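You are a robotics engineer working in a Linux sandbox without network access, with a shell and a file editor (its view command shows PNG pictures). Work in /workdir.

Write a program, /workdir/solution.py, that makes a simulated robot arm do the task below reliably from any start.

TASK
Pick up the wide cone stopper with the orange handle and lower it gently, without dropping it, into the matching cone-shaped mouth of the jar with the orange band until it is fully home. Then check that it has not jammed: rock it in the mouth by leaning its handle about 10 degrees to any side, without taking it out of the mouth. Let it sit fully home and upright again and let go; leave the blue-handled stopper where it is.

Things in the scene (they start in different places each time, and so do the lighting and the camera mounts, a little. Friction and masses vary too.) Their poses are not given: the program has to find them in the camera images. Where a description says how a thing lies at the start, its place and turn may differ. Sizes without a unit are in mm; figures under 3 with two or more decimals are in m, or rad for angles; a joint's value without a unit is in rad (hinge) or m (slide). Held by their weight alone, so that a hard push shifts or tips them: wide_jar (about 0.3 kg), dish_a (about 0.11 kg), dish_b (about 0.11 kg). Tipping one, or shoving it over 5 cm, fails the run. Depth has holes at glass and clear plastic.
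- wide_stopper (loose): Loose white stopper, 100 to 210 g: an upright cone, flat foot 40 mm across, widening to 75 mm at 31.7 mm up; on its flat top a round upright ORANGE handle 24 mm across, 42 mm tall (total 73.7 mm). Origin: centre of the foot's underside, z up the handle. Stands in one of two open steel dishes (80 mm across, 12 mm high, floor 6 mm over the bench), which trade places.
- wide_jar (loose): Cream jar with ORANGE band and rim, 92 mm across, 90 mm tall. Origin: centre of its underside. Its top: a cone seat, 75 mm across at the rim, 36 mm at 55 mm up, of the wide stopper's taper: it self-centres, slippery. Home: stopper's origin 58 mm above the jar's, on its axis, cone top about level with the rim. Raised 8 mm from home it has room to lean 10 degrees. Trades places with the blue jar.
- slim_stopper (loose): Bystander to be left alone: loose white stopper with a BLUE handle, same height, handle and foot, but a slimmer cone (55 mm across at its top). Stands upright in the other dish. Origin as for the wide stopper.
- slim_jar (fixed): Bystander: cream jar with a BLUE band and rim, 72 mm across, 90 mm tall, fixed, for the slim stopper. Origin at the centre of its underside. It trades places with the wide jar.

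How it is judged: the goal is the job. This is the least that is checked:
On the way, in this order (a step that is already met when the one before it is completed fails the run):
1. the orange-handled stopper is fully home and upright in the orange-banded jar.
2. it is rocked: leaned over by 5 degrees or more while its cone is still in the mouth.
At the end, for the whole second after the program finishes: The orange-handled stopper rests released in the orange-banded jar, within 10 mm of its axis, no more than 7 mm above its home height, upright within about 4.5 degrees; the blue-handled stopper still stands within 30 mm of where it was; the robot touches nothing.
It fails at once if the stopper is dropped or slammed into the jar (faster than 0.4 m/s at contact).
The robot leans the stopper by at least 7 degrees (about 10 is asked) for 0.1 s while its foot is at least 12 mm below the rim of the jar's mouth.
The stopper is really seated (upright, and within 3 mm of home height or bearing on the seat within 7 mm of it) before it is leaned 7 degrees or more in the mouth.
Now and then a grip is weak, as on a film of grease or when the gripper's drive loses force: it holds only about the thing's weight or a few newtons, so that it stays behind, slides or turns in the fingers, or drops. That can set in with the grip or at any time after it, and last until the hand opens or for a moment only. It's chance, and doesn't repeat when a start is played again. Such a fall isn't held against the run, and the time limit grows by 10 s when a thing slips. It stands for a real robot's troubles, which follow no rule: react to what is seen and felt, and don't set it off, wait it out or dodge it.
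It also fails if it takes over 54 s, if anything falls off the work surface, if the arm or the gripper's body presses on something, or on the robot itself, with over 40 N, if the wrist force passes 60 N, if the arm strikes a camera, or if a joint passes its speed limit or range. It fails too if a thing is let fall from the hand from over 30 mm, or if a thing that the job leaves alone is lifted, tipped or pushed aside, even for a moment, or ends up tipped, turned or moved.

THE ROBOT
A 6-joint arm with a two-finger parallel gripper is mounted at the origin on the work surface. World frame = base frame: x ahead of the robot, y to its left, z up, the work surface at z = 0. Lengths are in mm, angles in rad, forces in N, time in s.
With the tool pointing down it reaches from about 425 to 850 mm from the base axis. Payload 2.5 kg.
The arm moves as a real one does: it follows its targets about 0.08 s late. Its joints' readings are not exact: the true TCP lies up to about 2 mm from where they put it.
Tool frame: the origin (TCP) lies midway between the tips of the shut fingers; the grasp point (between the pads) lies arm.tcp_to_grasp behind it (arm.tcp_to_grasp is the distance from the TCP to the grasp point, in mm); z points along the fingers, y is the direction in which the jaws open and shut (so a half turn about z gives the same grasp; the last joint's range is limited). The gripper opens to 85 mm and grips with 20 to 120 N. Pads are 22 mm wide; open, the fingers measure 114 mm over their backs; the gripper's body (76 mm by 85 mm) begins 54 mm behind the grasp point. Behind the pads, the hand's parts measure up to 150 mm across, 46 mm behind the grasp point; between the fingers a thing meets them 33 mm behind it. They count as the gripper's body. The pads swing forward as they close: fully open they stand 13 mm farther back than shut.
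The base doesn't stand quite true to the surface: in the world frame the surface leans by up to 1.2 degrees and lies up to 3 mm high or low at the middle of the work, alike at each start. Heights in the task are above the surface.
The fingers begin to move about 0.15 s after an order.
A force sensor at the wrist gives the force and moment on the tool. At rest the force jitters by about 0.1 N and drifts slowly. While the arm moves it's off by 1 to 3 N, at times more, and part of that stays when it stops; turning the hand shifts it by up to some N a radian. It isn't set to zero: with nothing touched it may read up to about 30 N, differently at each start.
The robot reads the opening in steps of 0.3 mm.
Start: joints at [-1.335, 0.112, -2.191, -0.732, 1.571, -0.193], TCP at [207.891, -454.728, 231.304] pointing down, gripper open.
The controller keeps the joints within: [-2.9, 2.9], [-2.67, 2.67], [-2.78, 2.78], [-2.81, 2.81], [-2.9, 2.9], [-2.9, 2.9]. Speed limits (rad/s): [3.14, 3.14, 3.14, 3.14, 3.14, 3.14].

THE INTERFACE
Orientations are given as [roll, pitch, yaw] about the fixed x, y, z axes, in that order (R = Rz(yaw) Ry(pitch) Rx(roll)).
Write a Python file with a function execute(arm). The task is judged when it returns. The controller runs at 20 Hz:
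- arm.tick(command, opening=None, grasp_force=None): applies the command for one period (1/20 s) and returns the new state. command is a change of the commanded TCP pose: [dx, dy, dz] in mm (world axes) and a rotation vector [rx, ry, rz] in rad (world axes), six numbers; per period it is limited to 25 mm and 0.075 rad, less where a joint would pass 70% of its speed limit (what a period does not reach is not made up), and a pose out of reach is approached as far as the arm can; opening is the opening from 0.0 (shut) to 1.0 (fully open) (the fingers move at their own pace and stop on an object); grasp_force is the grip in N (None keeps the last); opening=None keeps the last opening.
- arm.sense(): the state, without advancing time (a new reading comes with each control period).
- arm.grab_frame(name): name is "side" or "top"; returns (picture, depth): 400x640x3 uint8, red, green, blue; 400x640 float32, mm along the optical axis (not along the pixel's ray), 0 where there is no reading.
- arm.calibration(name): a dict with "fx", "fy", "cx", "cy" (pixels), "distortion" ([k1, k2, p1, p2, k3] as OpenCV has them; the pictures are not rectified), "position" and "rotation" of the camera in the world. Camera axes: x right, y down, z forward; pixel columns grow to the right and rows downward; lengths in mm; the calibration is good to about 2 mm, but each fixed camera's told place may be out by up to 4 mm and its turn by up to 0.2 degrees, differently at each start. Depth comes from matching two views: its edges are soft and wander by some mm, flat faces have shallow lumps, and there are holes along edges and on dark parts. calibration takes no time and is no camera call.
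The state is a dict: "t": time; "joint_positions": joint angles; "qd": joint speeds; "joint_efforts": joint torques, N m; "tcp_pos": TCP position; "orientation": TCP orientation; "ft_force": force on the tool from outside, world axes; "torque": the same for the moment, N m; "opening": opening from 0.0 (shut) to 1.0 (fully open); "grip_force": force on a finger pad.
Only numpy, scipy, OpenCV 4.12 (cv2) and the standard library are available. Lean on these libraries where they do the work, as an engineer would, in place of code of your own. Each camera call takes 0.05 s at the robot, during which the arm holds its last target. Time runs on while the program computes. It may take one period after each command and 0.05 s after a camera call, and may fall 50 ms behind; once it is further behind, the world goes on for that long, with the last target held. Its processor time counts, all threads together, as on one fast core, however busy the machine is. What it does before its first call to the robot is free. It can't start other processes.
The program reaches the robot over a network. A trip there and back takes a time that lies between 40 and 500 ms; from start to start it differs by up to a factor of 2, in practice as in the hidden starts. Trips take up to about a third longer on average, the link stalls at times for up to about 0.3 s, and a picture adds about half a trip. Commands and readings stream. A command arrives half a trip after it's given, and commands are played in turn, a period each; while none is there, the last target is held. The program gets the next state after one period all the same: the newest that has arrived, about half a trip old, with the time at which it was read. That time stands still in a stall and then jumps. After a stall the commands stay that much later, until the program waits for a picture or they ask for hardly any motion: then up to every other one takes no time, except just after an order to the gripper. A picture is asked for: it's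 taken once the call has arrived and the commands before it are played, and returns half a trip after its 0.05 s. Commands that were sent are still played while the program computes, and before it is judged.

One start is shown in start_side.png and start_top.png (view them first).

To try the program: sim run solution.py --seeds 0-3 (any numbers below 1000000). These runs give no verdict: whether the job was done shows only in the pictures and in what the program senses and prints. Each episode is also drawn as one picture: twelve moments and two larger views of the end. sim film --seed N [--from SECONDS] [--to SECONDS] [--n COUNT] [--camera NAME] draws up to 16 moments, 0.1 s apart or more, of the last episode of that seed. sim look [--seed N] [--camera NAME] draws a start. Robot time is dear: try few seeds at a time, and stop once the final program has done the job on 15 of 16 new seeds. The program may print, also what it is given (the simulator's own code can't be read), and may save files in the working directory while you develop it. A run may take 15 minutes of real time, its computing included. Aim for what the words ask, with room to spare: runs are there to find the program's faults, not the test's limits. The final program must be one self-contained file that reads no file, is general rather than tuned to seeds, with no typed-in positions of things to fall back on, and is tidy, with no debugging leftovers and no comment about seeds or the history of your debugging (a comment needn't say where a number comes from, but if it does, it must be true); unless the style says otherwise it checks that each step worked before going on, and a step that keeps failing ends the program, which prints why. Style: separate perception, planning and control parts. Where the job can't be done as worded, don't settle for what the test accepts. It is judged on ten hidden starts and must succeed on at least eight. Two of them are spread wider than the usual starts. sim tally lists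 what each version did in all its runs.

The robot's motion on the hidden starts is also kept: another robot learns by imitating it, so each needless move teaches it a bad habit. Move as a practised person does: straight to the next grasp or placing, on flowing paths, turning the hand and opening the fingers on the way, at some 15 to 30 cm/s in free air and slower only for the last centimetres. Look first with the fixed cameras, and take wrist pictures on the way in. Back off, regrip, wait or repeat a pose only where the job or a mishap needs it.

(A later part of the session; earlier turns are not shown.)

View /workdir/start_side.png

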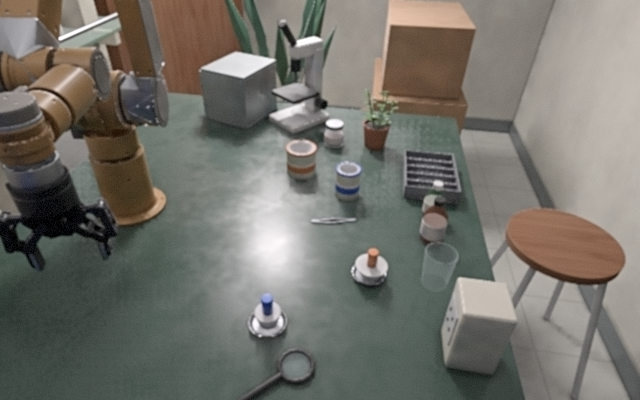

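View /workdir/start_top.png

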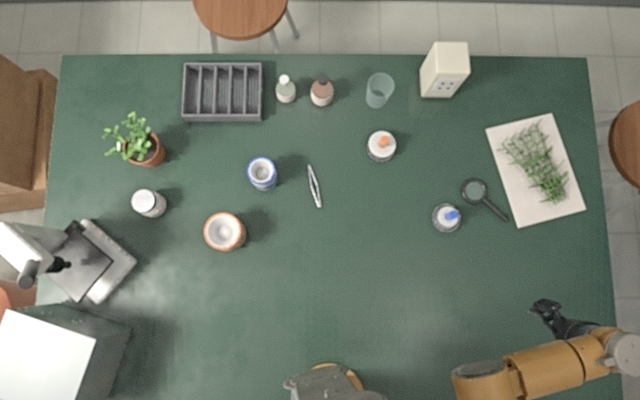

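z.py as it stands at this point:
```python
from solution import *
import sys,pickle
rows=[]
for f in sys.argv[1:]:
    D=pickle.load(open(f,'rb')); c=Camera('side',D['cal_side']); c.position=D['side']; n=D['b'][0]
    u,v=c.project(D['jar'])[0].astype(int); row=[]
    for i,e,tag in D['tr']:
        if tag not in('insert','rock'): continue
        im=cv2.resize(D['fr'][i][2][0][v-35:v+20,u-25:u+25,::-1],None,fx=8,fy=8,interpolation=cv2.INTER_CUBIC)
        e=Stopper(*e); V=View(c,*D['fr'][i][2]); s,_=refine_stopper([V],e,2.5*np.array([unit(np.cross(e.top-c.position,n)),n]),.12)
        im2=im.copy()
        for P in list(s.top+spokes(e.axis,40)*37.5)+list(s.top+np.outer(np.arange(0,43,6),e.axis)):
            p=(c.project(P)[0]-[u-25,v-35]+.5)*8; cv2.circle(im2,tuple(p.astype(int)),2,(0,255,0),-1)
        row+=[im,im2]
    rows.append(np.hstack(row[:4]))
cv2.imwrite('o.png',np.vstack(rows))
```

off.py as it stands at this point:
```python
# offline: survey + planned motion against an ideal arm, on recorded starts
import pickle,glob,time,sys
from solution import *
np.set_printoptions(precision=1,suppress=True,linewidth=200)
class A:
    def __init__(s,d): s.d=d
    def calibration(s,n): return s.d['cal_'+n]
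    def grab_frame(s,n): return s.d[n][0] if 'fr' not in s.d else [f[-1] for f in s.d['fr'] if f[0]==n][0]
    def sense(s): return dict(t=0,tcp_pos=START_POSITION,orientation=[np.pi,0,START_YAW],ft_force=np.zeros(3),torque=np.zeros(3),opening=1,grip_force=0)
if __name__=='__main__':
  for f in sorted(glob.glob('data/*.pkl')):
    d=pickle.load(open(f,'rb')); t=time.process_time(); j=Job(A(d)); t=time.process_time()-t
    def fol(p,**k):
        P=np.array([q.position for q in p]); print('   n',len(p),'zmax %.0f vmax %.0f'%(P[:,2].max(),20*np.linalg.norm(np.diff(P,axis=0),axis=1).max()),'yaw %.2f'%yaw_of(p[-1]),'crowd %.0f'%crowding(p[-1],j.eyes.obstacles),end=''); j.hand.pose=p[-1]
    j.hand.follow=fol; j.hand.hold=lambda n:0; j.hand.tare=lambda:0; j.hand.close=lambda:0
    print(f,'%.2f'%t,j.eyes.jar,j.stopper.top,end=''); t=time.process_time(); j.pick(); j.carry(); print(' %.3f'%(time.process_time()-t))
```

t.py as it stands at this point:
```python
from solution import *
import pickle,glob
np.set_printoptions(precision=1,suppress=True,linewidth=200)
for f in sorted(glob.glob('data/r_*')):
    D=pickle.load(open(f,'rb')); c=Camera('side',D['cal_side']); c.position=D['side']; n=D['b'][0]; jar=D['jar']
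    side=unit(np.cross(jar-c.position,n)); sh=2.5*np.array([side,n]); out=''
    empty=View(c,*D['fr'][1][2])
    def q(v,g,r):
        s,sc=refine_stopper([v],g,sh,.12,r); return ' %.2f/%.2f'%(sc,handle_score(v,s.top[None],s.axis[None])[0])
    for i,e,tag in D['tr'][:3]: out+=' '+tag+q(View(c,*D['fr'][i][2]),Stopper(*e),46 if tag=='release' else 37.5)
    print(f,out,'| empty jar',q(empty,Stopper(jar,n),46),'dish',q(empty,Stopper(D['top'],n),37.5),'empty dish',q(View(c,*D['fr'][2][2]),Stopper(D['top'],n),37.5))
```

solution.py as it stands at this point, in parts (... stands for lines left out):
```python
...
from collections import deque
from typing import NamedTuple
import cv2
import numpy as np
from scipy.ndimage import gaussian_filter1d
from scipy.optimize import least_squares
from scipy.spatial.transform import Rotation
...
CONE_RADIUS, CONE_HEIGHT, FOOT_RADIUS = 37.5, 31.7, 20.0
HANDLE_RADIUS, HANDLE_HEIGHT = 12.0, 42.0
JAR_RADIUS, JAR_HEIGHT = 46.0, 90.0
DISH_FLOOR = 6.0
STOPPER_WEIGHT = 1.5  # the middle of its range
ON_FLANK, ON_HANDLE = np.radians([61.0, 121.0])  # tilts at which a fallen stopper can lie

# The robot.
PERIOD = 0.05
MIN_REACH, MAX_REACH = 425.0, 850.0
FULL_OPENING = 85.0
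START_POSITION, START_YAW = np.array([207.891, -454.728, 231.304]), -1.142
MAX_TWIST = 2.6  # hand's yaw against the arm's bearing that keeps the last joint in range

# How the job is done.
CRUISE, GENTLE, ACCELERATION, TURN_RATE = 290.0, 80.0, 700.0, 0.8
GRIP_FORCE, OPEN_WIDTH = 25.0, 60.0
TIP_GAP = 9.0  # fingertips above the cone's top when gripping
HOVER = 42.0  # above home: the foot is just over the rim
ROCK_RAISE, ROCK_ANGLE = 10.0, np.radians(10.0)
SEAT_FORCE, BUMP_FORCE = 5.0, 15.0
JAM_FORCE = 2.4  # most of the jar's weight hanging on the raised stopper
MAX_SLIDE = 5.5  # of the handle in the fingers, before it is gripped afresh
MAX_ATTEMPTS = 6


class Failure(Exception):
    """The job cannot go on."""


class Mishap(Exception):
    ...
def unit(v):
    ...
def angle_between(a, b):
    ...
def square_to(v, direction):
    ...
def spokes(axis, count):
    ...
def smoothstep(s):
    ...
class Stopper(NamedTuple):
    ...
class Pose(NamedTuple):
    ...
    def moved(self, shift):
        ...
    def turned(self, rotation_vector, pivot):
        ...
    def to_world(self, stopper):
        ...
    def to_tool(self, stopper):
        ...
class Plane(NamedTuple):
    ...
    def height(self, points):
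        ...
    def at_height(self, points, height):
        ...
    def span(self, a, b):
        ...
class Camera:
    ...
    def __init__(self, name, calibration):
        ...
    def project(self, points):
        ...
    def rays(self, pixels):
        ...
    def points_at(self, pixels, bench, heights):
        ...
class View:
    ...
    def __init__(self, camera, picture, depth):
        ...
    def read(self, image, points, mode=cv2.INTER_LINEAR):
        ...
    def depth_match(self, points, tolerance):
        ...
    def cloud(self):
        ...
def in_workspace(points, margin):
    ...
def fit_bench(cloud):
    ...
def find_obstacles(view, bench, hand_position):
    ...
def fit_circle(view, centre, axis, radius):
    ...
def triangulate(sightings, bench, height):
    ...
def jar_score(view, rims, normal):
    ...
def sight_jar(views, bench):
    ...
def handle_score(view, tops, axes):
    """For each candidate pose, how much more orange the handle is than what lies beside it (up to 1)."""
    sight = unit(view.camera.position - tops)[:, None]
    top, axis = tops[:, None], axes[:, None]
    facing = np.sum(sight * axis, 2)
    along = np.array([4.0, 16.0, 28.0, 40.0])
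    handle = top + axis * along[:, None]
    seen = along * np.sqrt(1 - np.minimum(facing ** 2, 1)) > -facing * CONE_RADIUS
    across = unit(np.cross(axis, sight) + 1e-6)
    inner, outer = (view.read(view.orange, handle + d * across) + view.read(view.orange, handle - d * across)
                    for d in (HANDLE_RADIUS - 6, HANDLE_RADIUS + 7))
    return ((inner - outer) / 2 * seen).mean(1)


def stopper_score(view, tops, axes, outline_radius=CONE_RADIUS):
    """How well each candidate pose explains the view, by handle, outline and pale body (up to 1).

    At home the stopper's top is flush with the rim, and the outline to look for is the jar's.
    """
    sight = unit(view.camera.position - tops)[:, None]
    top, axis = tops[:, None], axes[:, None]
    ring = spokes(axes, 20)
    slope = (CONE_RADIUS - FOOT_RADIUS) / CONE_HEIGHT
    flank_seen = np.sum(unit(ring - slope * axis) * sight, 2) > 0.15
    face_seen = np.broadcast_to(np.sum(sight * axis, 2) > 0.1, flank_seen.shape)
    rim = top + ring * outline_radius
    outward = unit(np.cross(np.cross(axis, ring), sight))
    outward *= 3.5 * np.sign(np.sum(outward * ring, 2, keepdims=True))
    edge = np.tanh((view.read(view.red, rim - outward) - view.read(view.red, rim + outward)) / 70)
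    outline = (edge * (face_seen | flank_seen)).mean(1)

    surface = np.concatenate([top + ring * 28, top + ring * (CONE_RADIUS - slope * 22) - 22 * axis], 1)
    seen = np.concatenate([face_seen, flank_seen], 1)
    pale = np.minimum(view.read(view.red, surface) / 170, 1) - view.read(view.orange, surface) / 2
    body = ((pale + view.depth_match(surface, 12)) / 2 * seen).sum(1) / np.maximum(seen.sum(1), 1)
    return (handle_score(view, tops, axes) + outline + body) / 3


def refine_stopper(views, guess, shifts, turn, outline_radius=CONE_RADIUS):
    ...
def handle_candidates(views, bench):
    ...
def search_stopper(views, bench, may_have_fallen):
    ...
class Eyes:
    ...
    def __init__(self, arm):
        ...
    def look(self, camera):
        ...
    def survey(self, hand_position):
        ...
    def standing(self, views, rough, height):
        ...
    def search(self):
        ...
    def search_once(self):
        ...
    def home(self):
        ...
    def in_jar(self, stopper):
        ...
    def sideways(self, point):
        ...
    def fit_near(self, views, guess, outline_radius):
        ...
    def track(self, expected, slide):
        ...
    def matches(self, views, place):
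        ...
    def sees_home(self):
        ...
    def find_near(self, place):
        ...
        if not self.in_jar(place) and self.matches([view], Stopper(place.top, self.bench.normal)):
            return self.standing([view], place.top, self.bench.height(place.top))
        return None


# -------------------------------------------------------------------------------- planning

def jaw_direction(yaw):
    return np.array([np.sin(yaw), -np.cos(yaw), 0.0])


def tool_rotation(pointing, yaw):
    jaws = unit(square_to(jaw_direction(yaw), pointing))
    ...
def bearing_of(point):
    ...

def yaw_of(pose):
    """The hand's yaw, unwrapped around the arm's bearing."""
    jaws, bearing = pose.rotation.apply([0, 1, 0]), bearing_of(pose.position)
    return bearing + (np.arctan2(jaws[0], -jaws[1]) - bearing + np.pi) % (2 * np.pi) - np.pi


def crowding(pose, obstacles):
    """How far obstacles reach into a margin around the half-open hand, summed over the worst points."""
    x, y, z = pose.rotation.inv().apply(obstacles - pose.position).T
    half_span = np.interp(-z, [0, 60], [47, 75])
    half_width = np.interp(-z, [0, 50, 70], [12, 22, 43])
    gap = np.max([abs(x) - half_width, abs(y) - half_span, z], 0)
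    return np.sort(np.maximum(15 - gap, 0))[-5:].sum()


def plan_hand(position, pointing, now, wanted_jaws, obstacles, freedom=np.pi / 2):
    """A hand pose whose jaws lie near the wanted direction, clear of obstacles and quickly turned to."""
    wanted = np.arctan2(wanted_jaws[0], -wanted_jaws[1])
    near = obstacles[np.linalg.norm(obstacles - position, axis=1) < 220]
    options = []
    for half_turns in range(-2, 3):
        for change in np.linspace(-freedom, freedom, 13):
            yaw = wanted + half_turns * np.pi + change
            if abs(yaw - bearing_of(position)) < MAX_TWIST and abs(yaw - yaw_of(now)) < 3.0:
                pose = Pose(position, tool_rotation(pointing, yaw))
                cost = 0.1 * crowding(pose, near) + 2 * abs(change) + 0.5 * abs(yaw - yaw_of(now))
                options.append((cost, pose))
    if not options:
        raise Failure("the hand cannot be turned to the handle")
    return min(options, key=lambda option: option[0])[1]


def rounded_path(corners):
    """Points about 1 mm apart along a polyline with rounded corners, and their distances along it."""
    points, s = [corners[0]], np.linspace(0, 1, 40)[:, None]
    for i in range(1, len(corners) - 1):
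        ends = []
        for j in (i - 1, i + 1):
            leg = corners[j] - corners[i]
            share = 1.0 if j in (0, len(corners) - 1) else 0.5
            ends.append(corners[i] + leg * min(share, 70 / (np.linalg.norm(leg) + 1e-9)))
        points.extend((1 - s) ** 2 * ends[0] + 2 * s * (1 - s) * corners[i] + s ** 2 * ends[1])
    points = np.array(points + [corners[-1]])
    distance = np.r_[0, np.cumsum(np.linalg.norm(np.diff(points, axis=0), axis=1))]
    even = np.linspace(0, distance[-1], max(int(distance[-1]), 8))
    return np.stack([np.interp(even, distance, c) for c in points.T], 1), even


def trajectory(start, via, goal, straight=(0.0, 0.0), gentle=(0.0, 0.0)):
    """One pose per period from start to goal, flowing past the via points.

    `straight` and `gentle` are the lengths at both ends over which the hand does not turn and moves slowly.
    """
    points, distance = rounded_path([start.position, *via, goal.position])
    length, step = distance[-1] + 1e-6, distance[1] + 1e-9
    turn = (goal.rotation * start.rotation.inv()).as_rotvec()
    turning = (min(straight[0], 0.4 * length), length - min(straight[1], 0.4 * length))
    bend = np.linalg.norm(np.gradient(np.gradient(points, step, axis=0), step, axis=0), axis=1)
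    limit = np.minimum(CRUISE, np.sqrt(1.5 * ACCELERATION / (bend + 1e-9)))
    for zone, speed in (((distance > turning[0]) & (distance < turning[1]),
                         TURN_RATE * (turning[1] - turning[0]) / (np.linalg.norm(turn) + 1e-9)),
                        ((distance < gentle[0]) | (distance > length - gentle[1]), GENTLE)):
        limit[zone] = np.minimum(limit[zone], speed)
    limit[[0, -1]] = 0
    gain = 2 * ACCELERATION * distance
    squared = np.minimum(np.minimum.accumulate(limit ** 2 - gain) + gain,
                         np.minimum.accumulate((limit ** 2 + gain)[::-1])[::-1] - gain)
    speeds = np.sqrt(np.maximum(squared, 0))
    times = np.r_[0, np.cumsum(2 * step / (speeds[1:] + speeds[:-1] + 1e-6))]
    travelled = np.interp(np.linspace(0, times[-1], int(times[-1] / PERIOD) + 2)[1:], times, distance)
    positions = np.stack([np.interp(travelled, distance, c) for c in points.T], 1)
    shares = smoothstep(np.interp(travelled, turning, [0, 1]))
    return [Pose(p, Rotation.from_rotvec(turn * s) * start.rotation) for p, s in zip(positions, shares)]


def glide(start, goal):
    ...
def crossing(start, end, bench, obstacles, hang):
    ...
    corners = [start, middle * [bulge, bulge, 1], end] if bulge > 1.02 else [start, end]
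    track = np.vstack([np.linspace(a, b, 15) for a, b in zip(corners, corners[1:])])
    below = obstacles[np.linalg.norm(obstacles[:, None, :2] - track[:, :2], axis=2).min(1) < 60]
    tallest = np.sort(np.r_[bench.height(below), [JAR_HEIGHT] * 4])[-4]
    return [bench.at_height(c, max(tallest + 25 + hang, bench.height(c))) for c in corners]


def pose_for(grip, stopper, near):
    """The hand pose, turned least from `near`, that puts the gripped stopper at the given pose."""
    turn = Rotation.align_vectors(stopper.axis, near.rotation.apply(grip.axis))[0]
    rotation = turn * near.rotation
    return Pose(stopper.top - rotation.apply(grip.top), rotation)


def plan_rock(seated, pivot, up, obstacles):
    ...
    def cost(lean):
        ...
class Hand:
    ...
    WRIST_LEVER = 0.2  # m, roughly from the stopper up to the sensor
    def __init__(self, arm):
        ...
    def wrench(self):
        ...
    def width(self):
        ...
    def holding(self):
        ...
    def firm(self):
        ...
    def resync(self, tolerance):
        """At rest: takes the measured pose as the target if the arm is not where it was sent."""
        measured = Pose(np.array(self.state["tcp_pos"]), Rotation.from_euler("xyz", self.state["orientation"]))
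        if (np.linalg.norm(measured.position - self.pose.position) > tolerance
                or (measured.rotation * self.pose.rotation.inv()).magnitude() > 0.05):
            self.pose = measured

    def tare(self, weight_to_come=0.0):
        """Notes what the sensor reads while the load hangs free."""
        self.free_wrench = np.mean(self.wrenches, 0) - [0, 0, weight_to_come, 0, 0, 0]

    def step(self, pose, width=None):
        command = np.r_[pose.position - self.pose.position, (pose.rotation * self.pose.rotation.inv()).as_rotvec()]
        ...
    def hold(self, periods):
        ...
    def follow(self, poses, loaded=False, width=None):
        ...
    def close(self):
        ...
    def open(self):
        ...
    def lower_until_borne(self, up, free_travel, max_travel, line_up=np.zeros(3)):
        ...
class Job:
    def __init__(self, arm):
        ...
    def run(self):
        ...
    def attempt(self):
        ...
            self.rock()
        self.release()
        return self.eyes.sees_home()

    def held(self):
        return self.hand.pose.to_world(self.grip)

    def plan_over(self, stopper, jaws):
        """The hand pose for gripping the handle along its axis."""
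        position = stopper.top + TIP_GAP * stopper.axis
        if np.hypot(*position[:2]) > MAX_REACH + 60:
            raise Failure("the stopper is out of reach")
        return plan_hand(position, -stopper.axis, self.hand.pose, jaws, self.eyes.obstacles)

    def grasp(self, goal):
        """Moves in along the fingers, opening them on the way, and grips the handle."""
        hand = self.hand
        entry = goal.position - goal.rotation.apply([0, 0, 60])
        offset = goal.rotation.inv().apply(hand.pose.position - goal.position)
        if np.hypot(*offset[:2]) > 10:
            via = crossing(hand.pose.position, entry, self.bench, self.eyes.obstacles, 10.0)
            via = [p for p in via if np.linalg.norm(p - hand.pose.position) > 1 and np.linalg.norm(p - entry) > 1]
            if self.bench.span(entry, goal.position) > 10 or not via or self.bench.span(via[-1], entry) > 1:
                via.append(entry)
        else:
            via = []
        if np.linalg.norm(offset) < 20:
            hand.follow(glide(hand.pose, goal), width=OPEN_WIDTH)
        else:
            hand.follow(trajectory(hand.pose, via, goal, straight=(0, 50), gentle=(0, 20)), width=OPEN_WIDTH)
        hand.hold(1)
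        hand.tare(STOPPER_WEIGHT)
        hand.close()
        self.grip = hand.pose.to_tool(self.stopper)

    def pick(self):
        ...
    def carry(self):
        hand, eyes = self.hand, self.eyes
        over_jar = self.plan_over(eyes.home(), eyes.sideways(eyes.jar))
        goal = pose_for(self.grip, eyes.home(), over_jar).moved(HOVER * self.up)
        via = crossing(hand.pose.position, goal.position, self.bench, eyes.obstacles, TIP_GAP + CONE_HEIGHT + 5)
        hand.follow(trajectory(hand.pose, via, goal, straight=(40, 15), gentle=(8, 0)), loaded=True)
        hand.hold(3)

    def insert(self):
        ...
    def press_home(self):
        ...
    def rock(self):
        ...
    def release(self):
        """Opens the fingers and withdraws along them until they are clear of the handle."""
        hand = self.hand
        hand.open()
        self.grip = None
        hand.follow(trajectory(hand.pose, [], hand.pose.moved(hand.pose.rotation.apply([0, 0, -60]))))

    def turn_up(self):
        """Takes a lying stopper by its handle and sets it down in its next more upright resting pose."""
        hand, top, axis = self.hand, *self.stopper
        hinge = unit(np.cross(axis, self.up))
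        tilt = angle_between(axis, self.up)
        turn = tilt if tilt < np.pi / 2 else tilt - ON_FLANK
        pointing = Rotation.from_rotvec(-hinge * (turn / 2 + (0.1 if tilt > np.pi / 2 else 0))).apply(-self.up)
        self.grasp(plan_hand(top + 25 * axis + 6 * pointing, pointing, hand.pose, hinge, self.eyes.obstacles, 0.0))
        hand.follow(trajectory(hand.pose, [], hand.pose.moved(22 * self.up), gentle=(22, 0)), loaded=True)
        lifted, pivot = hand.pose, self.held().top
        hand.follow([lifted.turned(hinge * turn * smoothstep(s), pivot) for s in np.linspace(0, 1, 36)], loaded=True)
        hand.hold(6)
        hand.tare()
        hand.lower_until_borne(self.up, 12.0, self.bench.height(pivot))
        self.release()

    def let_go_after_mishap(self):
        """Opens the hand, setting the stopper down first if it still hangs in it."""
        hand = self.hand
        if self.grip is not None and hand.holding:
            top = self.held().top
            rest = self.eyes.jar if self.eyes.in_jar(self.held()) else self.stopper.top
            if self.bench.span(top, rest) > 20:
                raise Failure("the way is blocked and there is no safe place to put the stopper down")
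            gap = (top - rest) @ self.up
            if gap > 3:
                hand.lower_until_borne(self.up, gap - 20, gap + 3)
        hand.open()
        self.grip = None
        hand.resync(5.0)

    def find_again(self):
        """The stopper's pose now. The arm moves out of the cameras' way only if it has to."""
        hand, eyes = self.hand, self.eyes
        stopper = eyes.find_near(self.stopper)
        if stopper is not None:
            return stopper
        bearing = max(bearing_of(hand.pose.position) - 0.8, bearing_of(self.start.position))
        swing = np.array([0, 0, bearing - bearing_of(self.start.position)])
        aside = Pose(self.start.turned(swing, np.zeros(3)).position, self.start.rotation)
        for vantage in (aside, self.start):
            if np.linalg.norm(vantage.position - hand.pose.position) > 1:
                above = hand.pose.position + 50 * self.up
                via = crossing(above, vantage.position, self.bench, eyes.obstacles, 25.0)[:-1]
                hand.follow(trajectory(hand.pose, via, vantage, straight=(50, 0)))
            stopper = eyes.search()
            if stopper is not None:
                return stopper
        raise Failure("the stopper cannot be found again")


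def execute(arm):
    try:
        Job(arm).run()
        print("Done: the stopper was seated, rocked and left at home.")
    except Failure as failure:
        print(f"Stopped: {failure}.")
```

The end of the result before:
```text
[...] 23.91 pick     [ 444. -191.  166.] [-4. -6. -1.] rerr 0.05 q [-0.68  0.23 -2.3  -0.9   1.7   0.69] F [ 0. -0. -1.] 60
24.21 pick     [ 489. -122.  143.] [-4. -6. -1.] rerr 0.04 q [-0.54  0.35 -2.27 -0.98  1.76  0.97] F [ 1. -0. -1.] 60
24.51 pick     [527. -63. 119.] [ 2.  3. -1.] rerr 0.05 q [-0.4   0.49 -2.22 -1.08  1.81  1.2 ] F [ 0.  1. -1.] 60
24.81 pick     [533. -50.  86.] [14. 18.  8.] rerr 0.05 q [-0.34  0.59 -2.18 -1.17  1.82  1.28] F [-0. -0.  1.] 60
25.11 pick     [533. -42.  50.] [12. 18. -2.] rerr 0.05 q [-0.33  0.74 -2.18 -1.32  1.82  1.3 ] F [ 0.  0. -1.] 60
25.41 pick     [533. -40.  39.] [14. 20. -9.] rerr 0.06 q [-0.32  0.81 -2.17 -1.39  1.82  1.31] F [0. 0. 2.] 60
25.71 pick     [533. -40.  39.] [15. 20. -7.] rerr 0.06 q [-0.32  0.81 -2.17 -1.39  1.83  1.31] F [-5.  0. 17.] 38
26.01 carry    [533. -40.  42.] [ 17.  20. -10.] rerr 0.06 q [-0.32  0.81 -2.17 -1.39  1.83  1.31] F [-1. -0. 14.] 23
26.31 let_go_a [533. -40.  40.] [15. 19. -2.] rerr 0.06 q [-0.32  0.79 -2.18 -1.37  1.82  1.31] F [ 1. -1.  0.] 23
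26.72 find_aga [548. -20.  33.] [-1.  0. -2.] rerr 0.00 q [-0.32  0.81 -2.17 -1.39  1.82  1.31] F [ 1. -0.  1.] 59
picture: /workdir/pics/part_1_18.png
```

```bash
cd /workdir; cat > fk.py <<'E'
import pickle,glob,numpy as np
from scipy.spatial.transform import Rotation as R
from scipy.optimize import least_squares
np.set_printoptions(precision=3,suppress=True,linewidth=200)
L=[l for f in glob.glob('data/r_*') for l in pickle.load(open(f,'rb'))['log']][::3]
q=np.array([l['joint_positions'] for l in L]);P=np.array([l['tcp_pos'] for l in L]);M=R.from_euler('xyz',[l['orientation'] for l in L]).as_matrix()
u=np.c_[np.cos(q[:,0]),np.sin(q[:,0]),0*q[:,0]];v=np.c_[-u[:,1],u[:,0],0*q[:,0]];z=np.array([0,0,1.])
def d(a): return np.sin(a)[:,None]*u+np.cos(a)[:,None]*z
a2=q[:,1];a3=a2-q[:,2];a4=a3+q[:,3]
B=np.stack([np.broadcast_to(z,u.shape),d(a2),d(a3),d(a4),v,M[:,:,2],u,d(a2+np.pi/2),d(a3+np.pi/2),d(a4+np.pi/2)],-1)
for k in (6,10):
    A=B[...,:k].reshape(-1,k);c=np.linalg.lstsq(A,P.ravel(),rcond=None)[0];print(c,np.std(A@c-P.ravel()))
Z=M[:,:,2]; print(abs((Z*d(a4)).sum(1)).max(), np.polyfit(np.cos(q[:,4]),(Z*v).sum(1),1), np.polyfit(np.sin(q[:,4]),(Z*d(a4+np.pi/2)).sum(1),1))
ang=np.arctan2((M[:,:,1]*d(a4)).sum(1),(M[:,:,0]*d(a4)).sum(1)); print(np.polyfit(q[:,5],ang,1), np.std(ang-q[:,5]),np.std(ang+q[:,5]))
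E
python3 fk.py
cat > z.py <<'E'
from solution import *
import sys,pickle
D=pickle.load(open('data/r_428_57.pkl','rb')); cs={n:Camera(n,D['cal_'+n]) for n in('top','side')}
idx=[i for i,f in enumerate(D['fr']) if f[0]=='top'][1:]; print(idx)
cols=[]
for i in [idx[k] for k in (0,2,4,7,9,11)]:
    col=[]
    for j in (0,1):
        n,_,fr=D['fr'][i+j]; u,v=cs[n].project(np.array([440,138,30.]))[0].astype(int)
        col.append(cv2.resize(fr[0][v-35:v+35,u-35:u+35,::-1],None,fx=4,fy=4,interpolation=cv2.INTER_CUBIC))
        dp=fr[1][v-35:v+35,u-35:u+35]; m=np.median(dp[dp>0]); x=cv2.applyColorMap(np.clip((m-dp)*1.5+80,0,255).astype(np.uint8),cv2.COLORMAP_JET); x[dp==0]=0
        col.append(cv2.resize(x,None,fx=4,fy=4,interpolation=0))
    cols.append(np.vstack(col))
cv2.imwrite('o.png',np.hstack(cols))
E
python3 z.py
```

View /workdir/o.png

```text
[313.8  354.04 301.58 226.98  95.66 232.84] 3.0186105036092766e-13
[313.8  354.04 301.58 226.98  95.66 232.84  -0.     0.     0.     0.  ] 4.180417851277463e-13
1.0755285551056204e-15 [-1.  0.] [ 1. -0.]
[-1.  0.] 1.178915227128648 2.4126040985382523e-16
[3, 5, 8, 10, 13, 15, 17, 20, 22, 25, 27, 30, 32]
```

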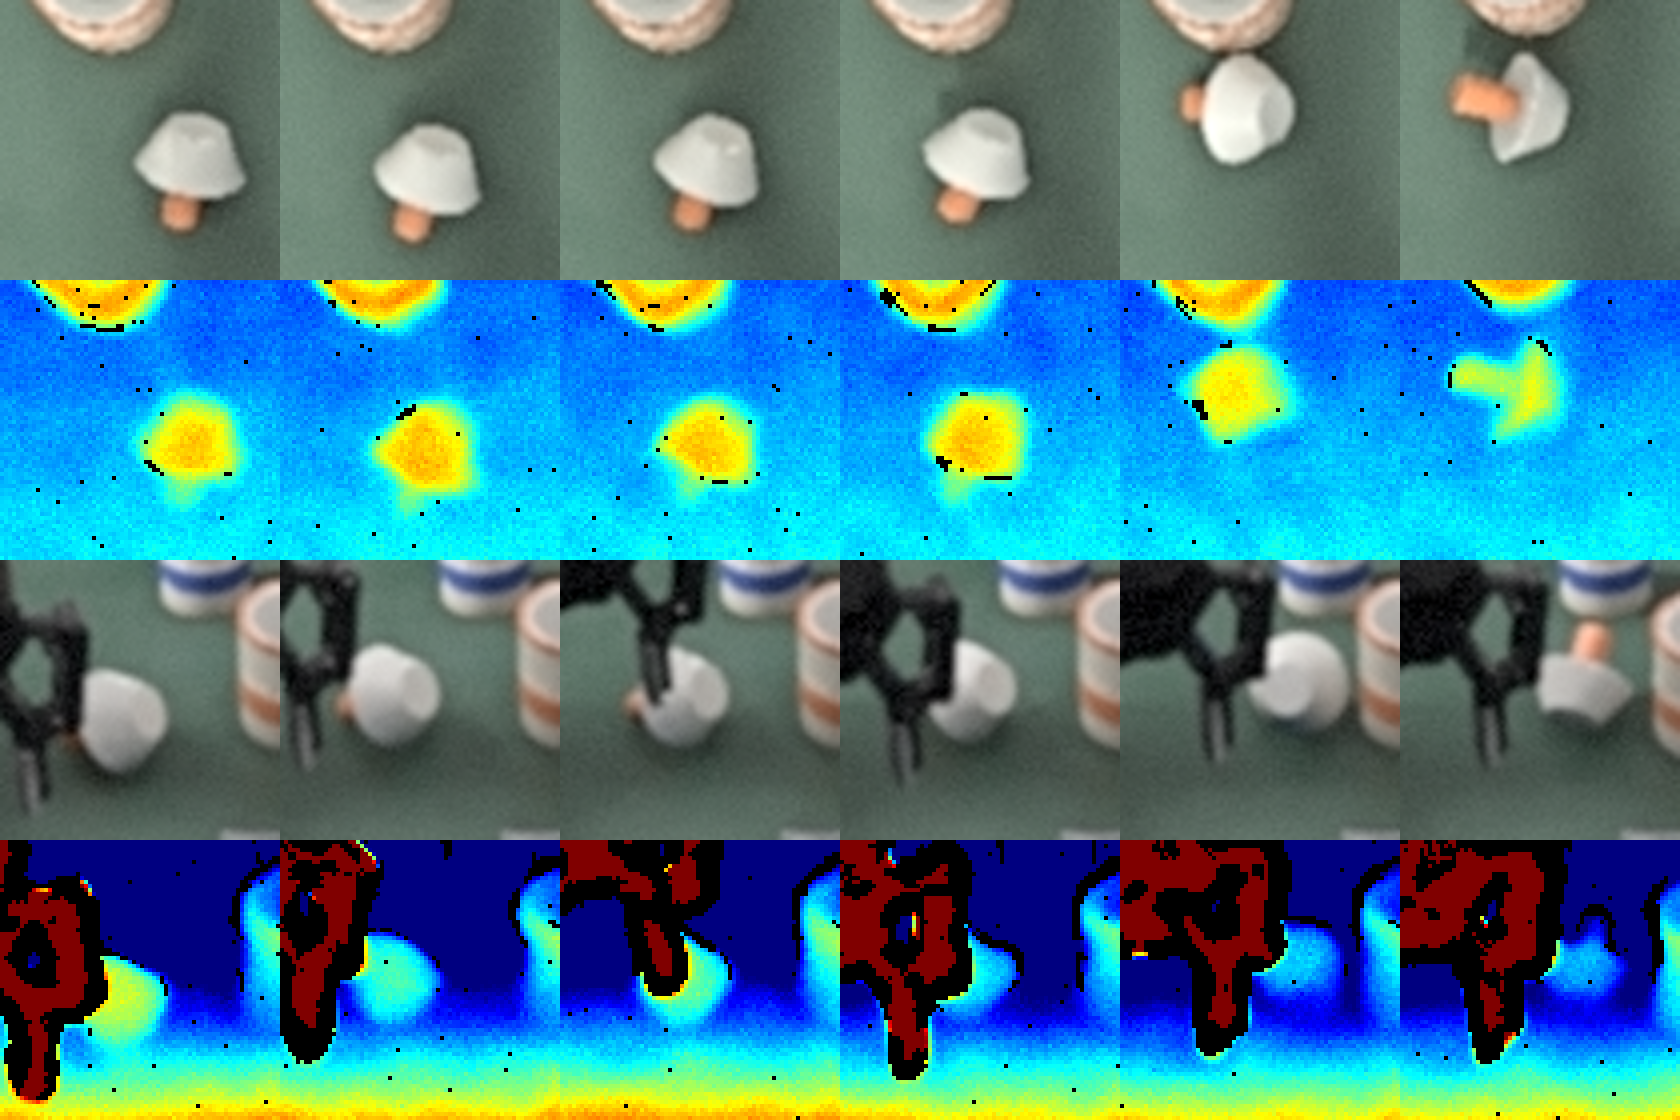

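```bash
cd /workdir; python3 - <<'E'
s=open('solution.py').read()
def rep(a,b):
    global s
    assert s.count(a)==1,(s.count(a),a); s=s.replace(a,b)
def between(a,b,new):
    global s
    i=s.index(a); j=s.index(b,i); s=s[:i]+new+s[j:]
rep("MAX_TWIST = 2.6  # hand's yaw against the arm's bearing that keeps the last joint in range\n",
'''JOINT_LIMITS = np.array([2.9, 2.67, 2.78, 2.81, 2.9, 2.9])
MAX_JOINT_RATE = 1.8
# Link lengths, fitted to the arm's own joint and TCP readings.
SHOULDER_HEIGHT, UPPER_ARM, FOREARM, WRIST_LINK, SIDE_OFFSET, TOOL_LENGTH = 313.8, 354.04, 301.58, 226.98, 95.66, 232.84
''')
rep("return ((inner - outer) / 2 * seen).mean(1)","return ((inner - outer) / 2 * seen).sum(1) / np.maximum(seen.sum(1), 2)")
rep("    outline = (edge * (face_seen | flank_seen)).mean(1)\n","    rim_seen = face_seen | flank_seen\n    outline = (edge * rim_seen).sum(1) / np.maximum(rim_seen.sum(1), 14)\n")
between('def jaw_direction','def crowding','''def solve_joints(poses):
    """Joint angles (n, 6) for hand poses, elbow up, and the fourth joint's heights. NaN if out of reach."""
    frames = Rotation.concatenate([pose.rotation for pose in poses]).as_matrix()
    pointing = frames[:, :, 2]
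    wrist = np.array([pose.position for pose in poses]) - TOOL_LENGTH * pointing
    with np.errstate(invalid="ignore"):
        base = np.arctan2(wrist[:, 1], wrist[:, 0]) - np.arcsin(SIDE_OFFSET / np.hypot(wrist[:, 0], wrist[:, 1]))
        ahead = np.c_[np.cos(base), np.sin(base), np.zeros(len(base))]
        pitch = np.arctan2(-pointing[:, 2], np.sum(pointing * ahead, 1))  # of the wrist link, from the vertical
        link = np.sin(pitch)[:, None] * ahead + np.outer(np.cos(pitch), [0, 0, 1])
        fourth = wrist - WRIST_LINK * link
        out, rise = np.sum(fourth * ahead, 1), fourth[:, 2] - SHOULDER_HEIGHT
        bend = np.arccos((out ** 2 + rise ** 2 - UPPER_ARM ** 2 - FOREARM ** 2) / (2 * UPPER_ARM * FOREARM))
    shoulder = np.arctan2(out, rise) - np.arctan2(FOREARM * np.sin(bend), UPPER_ARM + FOREARM * np.cos(bend))
    swing = np.arccos(np.cross(pointing, ahead)[:, 2])
    twist = -np.arctan2(np.sum(frames[:, :, 1] * link, 1), np.sum(frames[:, :, 0] * link, 1))
    return np.c_[base, shoulder, -bend, pitch - shoulder - bend, swing, twist], fourth[:, 2]


def reachable(poses):
    """Whether the arm can pass through the poses within its joint ranges, its wrist well above the bench."""
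    joints, wrist_heights = solve_joints(poses)
    return bool(np.all(abs(joints) < JOINT_LIMITS - 0.03) and np.all(wrist_heights > 130))


def tool_rotation(pointing, jaws):
    jaws = unit(square_to(jaws, pointing))
    return Rotation.from_matrix(np.c_[np.cross(jaws, pointing), jaws, pointing])


''')
between('def plan_hand','def rounded_path','''def plan_hand(position, pointing, now, wanted_jaws, obstacles):
    """A hand pose whose jaws lie near the wanted direction, clear of obstacles and quickly turned to."""
    near = obstacles[np.linalg.norm(obstacles - position, axis=1) < 220]
    wanted = Pose(position, tool_rotation(pointing, wanted_jaws))
    angles = np.radians(np.arange(-180, 180, 15))
    poses = [wanted.turned(angle * pointing, position) for angle in angles]
    joints = solve_joints(poses)[0]
    twists = abs(joints[:, 5] - solve_joints([now])[0][0, 5])
    usable = np.all(abs(joints) < JOINT_LIMITS - [0, 0, 0, 0, 0, 0.2], 1) & (twists < 3)
    if not usable.any():
        raise Failure("the place is out of the arm's reach")
    return min((0.1 * crowding(pose, near) + 2 * abs(np.arcsin(np.sin(angle)))
                + 0.5 * (pose.rotation * now.rotation.inv()).magnitude(), i, pose)
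               for i, (angle, pose) in enumerate(zip(angles, poses)) if usable[i])[2]


''')
between('    travelled = np.interp(np.linspace(0, times','def glide','''
    def sampled(count):
        travelled = np.interp(np.linspace(0, times[-1], count + 1)[1:], times, distance)
        positions = np.stack([np.interp(travelled, distance, c) for c in points.T], 1)
        shares = smoothstep(np.interp(travelled, turning, [0, 1]))
        return [Pose(p, r) for p, r in zip(positions, Rotation.from_rotvec(np.outer(shares, turn)) * start.rotation)]

    poses = sampled(int(times[-1] / PERIOD) + 1)
    haste = np.nan_to_num(abs(np.diff(solve_joints([start] + poses)[0], axis=0))).max() / (MAX_JOINT_RATE * PERIOD)
    return sampled(int(len(poses) * min(haste, 3)) + 1) if haste > 1 else poses


''')
rep('''def pose_for(''','''def plan_approach(now, goal, bench, obstacles):
    """Poses from the present one to a grasp, ending along the fingers."""
    offset = goal.rotation.inv().apply(now.position - goal.position)
    if np.linalg.norm(offset) < 20:
        return glide(now, goal)
    via = []
    if np.hypot(*offset[:2]) > 10:
        entry = goal.position - goal.rotation.apply([0, 0, 60])
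        via = [p for p in crossing(now.position, entry, bench, obstacles, 10.0) if np.linalg.norm(p - now.position) > 1]
        if bench.span(entry, goal.position) > 10 and bench.height(via[-1]) > bench.height(entry) + 1:
            via.append(entry)
    return trajectory(now, via, goal, straight=(0, 50), gentle=(0, 20))


def plan_turn_up(now, stopper, bench, obstacles):
    """Poses to reach a lying stopper's handle, and poses to lift it and turn it to its next more upright rest.

    The turn is shared between a slant of the hand before it and one after it, as the arm's reach allows.
    """
    up = bench.normal
    hinge, tilt = unit(np.cross(stopper.axis, up)), angle_between(stopper.axis, up)
    if tilt > np.pi / 2:  # the cone overhangs the handle; once past the vertical it settles on its flank
        choices = [(slant, tilt - end) for slant in (0.6, 0.47, 0.35) for end in (ON_FLANK, 1.4)]
    else:
        choices = [(share * tilt, tilt) for share in (0.5, 0.25, 0.75, 0.0, 1.0)]
    near = obstacles[bench.span(obstacles, stopper.top) < 300]
    plans = []
    for rank, (slant, turn) in enumerate(choices):
        pointing = Rotation.from_rotvec(-slant * hinge).apply(-up)
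        for jaws in (hinge, -hinge):
            grasp = Pose(stopper.top + 27 * stopper.axis + 6 * pointing, tool_rotation(pointing, jaws))
            turning = [grasp.turned(hinge * turn * smoothstep((t - 0.3) / 1.6), stopper.top)
                       .moved(TURN_UP_LIFT * smoothstep(t / 0.7) * up) for t in np.arange(1, 39) * PERIOD]
            ends = [grasp, turning[-1].moved(-TURN_UP_LIFT * up)]
            if reachable(ends + turning):
                cost = 0.1 * sum(crowding(pose, near) for pose in ends) + 0.3 * rank
                plans.append((cost + (grasp.rotation * now.rotation.inv()).magnitude(), grasp, turning))
    for _, grasp, turning in sorted(plans, key=lambda plan: plan[0]):
        approach = plan_approach(now, grasp, bench, obstacles)
        if reachable(approach):
            return approach, turning
    raise Failure("the stopper lies where the arm cannot stand it up")


def pose_for(''')
rep("MAX_SLIDE = 5.5","TURN_UP_LIFT = 18.0\nMAX_SLIDE = 5.5")
between('    def plan_over','    def carry','''    def plan_over(self, stopper):
        """The hand pose for gripping the handle along its axis.

        With the jaws across its line of sight, the side camera sees the stopper between the fingers.
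        """
        return plan_hand(stopper.top + TIP_GAP * stopper.axis, -stopper.axis, self.hand.pose,
                         self.eyes.sideways(self.eyes.jar), self.eyes.obstacles)

    def grasp(self, approach):
        """Moves in, setting the fingers on the way, and grips the handle."""
        hand = self.hand
        hand.follow(approach, width=OPEN_WIDTH)
        hand.hold(1)
        hand.tare(STOPPER_WEIGHT)
        hand.close()
        self.grip = hand.pose.to_tool(self.stopper)

    def pick(self):
        self.grasp(plan_approach(self.hand.pose, self.plan_over(self.stopper), self.bench, self.eyes.obstacles))

''')
rep('''        over_jar = self.plan_over(eyes.home(), eyes.sideways(eyes.jar))
        goal = pose_for(self.grip, eyes.home(), over_jar)''','''        goal = pose_for(self.grip, eyes.home(), self.plan_over(eyes.home()))''')
between('        hand, top, axis = self.hand','    def let_go_after','''        hand = self.hand
        approach, turning = plan_turn_up(hand.pose, self.stopper, self.bench, self.eyes.obstacles)
        self.grasp(approach)
        hand.follow(turning, loaded=True)
        hand.hold(5)
        hand.tare()
        hand.lower_until_borne(self.up, TURN_UP_LIFT - 6, self.bench.height(self.held().top) - 20)
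        self.stopper = self.held()
        self.release()

''')
between('        bearing = max(','def execute','''        if np.linalg.norm(self.start.position - hand.pose.position) > 1:
            via = crossing(hand.pose.position + 50 * self.up, self.start.position, self.bench, eyes.obstacles, 25.0)
            hand.follow(trajectory(hand.pose, via[:-1], self.start, straight=(50, 0)))
        for _ in range(3):
            stopper = eyes.search()
            if stopper is not None:
                return stopper
        raise Failure("the stopper cannot be found again")


''')
rep('''        hand.resync(5.0)
''','''        hand.settle()
''')
rep('''    def tare(self''','''    def settle(self):
        """Lets the arm come to rest, and makes sure that the target is where it stands."""
        for _ in range(20):
            if np.abs(self.state["qd"]).max() < 0.02 and np.linalg.norm(self.state["tcp_pos"] - self.pose.position) < 3:
                break
            self.step(self.pose)
        self.resync(5.0)

    def tare(self''')
rep("MAX_ATTEMPTS = 6","MAX_ATTEMPTS = 7")
open('solution.py','w').write(s)
E
cat > t.py <<'E'
from off import *
D=pickle.load(open('data/r_428_57.pkl','rb'))
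L=D['log'][::10]; q=solve_joints([Pose(l['tcp_pos'],Rotation.from_euler('xyz',l['orientation'])) for l in L])[0]
print('ik err',abs(q-[l['joint_positions'] for l in L]).max())
for f in ['r_428_57','r_521_299','r_549_234']:
  D=pickle.load(open('data/'+f+'.pkl','rb')); j=Job(A(D)); cs={'top':j.eyes.top,'side':j.eyes.side}
  for i in [i for i,f in enumerate(D['fr']) if f[0]=='top'][1:]:
    V=[View(cs[D['fr'][k][0]],*D['fr'][k][2]) for k in (i,i+1)]; s=search_stopper(V,j.bench,True)
    print(f,i,s and (s.top,np.degrees(angle_between(s.axis,j.up)).round(),np.degrees(np.arctan2(s.axis[1],s.axis[0])).round(),[stopper_score(v,s.top[None],s.axis[None])[0].round(2).item() for v in V]))
for tilt in (ON_FLANK,ON_HANDLE):
  for r in (360,400,440,500,600,700,780,840):
    o=''; t=time.process_time()
    for b in (-0.5,0.4):
      for a in np.arange(12)*np.pi/6:
        st=Stopper(np.array([r*np.cos(b),r*np.sin(b),32]),np.array([np.sin(tilt)*np.cos(a+b),np.sin(tilt)*np.sin(a+b),np.cos(tilt)]))
        try: ap,tu=plan_turn_up(j.start,st,j.bench,np.array([[0,900,50.]])); o+='%4.0f'%np.degrees(angle_between(ap[-1].rotation.apply([0,0,-1]),j.up))
        except Failure: o+='   x'
      o+=' |'
    print(r,o,'%.2f'%((time.process_time()-t)/24))
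E
OMP_NUM_THREADS=1 python3 t.py;  OMP_NUM_THREADS=1 python3 off.py
```

```text
ik err 5.228040222959862e-13
r_428_57 3 (array([424.6, 108.2,  30.6]), np.float64(121.0), np.float64(169.0), [0.81, 0.64])
r_428_57 5 (array([424. , 108.5,  30.6]), np.float64(122.0), np.float64(169.0), [0.8, 0.63])
r_428_57 8 (array([413.7, 137.9,  29.8]), np.float64(118.0), np.float64(159.0), [0.83, 0.56])
r_428_57 10 (array([413.6, 137.6,  31.6]), np.float64(120.0), np.float64(159.0), [0.82, 0.55])
r_428_57 13 (array([420.7, 137. ,  30.5]), np.float64(119.0), np.float64(156.0), [0.82, 0.36])
r_428_57 15 (array([419.9, 138.1,  31. ]), np.float64(120.0), np.float64(157.0), [0.78, 0.52])
r_428_57 17 (array([420.1, 138. ,  31. ]), np.float64(121.0), np.float64(157.0), [0.8, 0.51])
r_428_57 20 (array([425.9, 145.3,  29.9]), np.float64(120.0), np.float64(152.0), [0.85, 0.34])
r_428_57 22 (array([426. , 144.7,  33.1]), np.float64(120.0), np.float64(152.0), [0.83, 0.35])
r_428_57 25 (array([465.8, 163.4,  33.4]), np.float64(114.0), np.float64(78.0), [0.77, 0.46])
r_428_57 27 (array([465.5, 162.9,  32.9]), np.float64(115.0), np.float64(75.0), [0.77, 0.44])
r_428_57 30 (array([467.5, 160.1,  35. ]), np.float64(61.0), np.float64(83.0), [0.74, 0.68])
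r_428_57 32 (array([467.3, 159.9,  34.7]), np.float64(61.0), np.float64(84.0), [0.74, 0.68])
r_521_299 3 (array([624.5, -99.8,  31.9]), np.float64(61.0), np.float64(54.0), [0.71, 0.8])
r_521_299 5 (array([ 624.3, -100.2,   32. ]), np.float64(61.0), np.float64(55.0), [0.7, 0.78])
r_521_299 8 (array([627.7, -99.3,  30.7]), np.float64(1.0), np.float64(-57.0), [0.89, 0.84])
r_549_234 3 (array([515.5, -61.6,  25.8]), np.float64(58.0), np.float64(-138.0), [0.8, 0.77])
r_549_234 5 (array([514.8, -60.2,  25.7]), np.float64(58.0), np.float64(-135.0), [0.8, 0.8])
r_549_234 8 (array([533.8, -37.7,  29.8]), np.float64(13.0), np.float64(-96.0), [0.84, 0.79])
r_549_234 10 (array([533. , -37.8,  29.9]), np.float64(13.0), np.float64(-88.0), [0.85, 0.81])
r_549_234 13 (array([548.9, -38.4,  25.4]), np.float64(1.0), np.float64(-75.0), [0.89, 0.8])
360    x   x   x   x   x   x   x   x   x   x   x   x |   x   x   x   x   x   x   x   x   x   x   x   x | 0.03
400   61  62  62  31   0   0   x   0   0  30  30  61 |  62  62  62   0   x   x   x   x   x  30  31  62 | 0.03
440   46  46  31  31  15   0   0   0  30  30  30  46 |  46  46  31  31   0   0   0   0  30  30  31  46 | 0.03
500   31  31  31  31  31  31  15  30  30  30  30  30 |  31  31  31  31  15   0  15  15  30  30  31  31 | 0.03
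600   31  31  31  31  31  31  15  30  30  30  30  30 |  31  31  31  31  30  15  15  30  30  30  31  31 | 0.03
700    x  31  31  31  31  31   x  30  30  30  30  30 |   x  31  31  31  30  30   x  30  30  30  31  31 | 0.03
780    x   x  15  31  31   x   x   x  30  30   x   x |   x   x  31  31  30   x   x   x  30  30   x   x | 0.03
840    x   x   x  31   x   x   x   x  45  30   x   x |   x   x   x  31   x   x   x   x  45  30   x   x | 0.03
360    x   x   x   x   x   x   x   x   x   x   x   x |   x   x   x   x   x   x   x   x   x   x   x   x | 0.03
400   34  34  34  34   x   x   x   x   x  34  34  34 |  34  34  34  34   x   x   x   x   x  34  34  34 | 0.03
440   34  34  34  34  20   x   x   x  34  34  34  34 |  34  34  34  34   x   x   x   x  34  34  34  34 | 0.02
500   34  34  34  34  34  20  20  27  34  34  34  34 |  34  34  34  34  20   x   x  20  34  34  34  34 | 0.03
600   34  34  34  34  34  20  20  27  34  34  34  34 |  34  34  34  34  34  20  20  27  34  34  34  34 | 0.02
700   27  27  34  34  34  20  20  27  34  34  34  27 |  27  27  34  34  34  20  20  27  34  34  34  27 | 0.02
780    x   x  27  34  34  20  20  27  34  34  27   x |   x   x  27  34  34  20  20  27  34  34  27   x | 0.02
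840    x   x   x  34  34   x   x  27  34  34   x   x |   x   x   x  34  34   x   x  27  34  34   x   x | 0.02
data/e_496_272.pkl 0.10 [565.6 110.1  93.4] [ 496.4 -272.4   34. ]
Traceback (most recent call last):
  File "/workdir/off.py", line 16, in <module>
    print(f,'%.2f'%t,j.eyes.jar,j.stopper.top,end=''); t=time.process_time(); j.pick(); j.carry(); print(' %.3f'%(time.process_time()-t))
                                                                              ~~~~~~^^
  File "/workdir/solution.py", line 857, in pick
    self.grasp(plan_approach(self.hand.pose, self.plan_over(self.stopper), self.bench, self.eyes.obstacles))
    ~~~~~~~~~~^^^^^^^^^^^^^^^^^^^^^^^^^^^^^^^^^^^^^^^^^^^^^^^^^^^^^^^^^^^^^^^^^^^^^^^^^^^^^^^^^^^^^^^^^^^^^^
  File "/workdir/solution.py", line 850, in grasp
    hand.follow(approach, width=OPEN_WIDTH)
    ~~~~~~~~~~~^^^^^^^^^^^^^^^^^^^^^^^^^^^^
  File "/workdir/off.py", line 14, in fol
    P=np.array([q.position for q in p]); print('   n',len(p),'zmax %.0f vmax %.0f'%(P[:,2].max(),20*np.linalg.norm(np.diff(P,axis=0),axis=1).max()),'yaw %.2f'%yaw_of(p[-1]),'crowd %.0f'%crowding(p[-1],j.eyes.obstacles),end=''); j.hand.pose=p[-1]
                                                                                                                                                               ^^^^^^
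NameError: name 'yaw_of' is not defined
```

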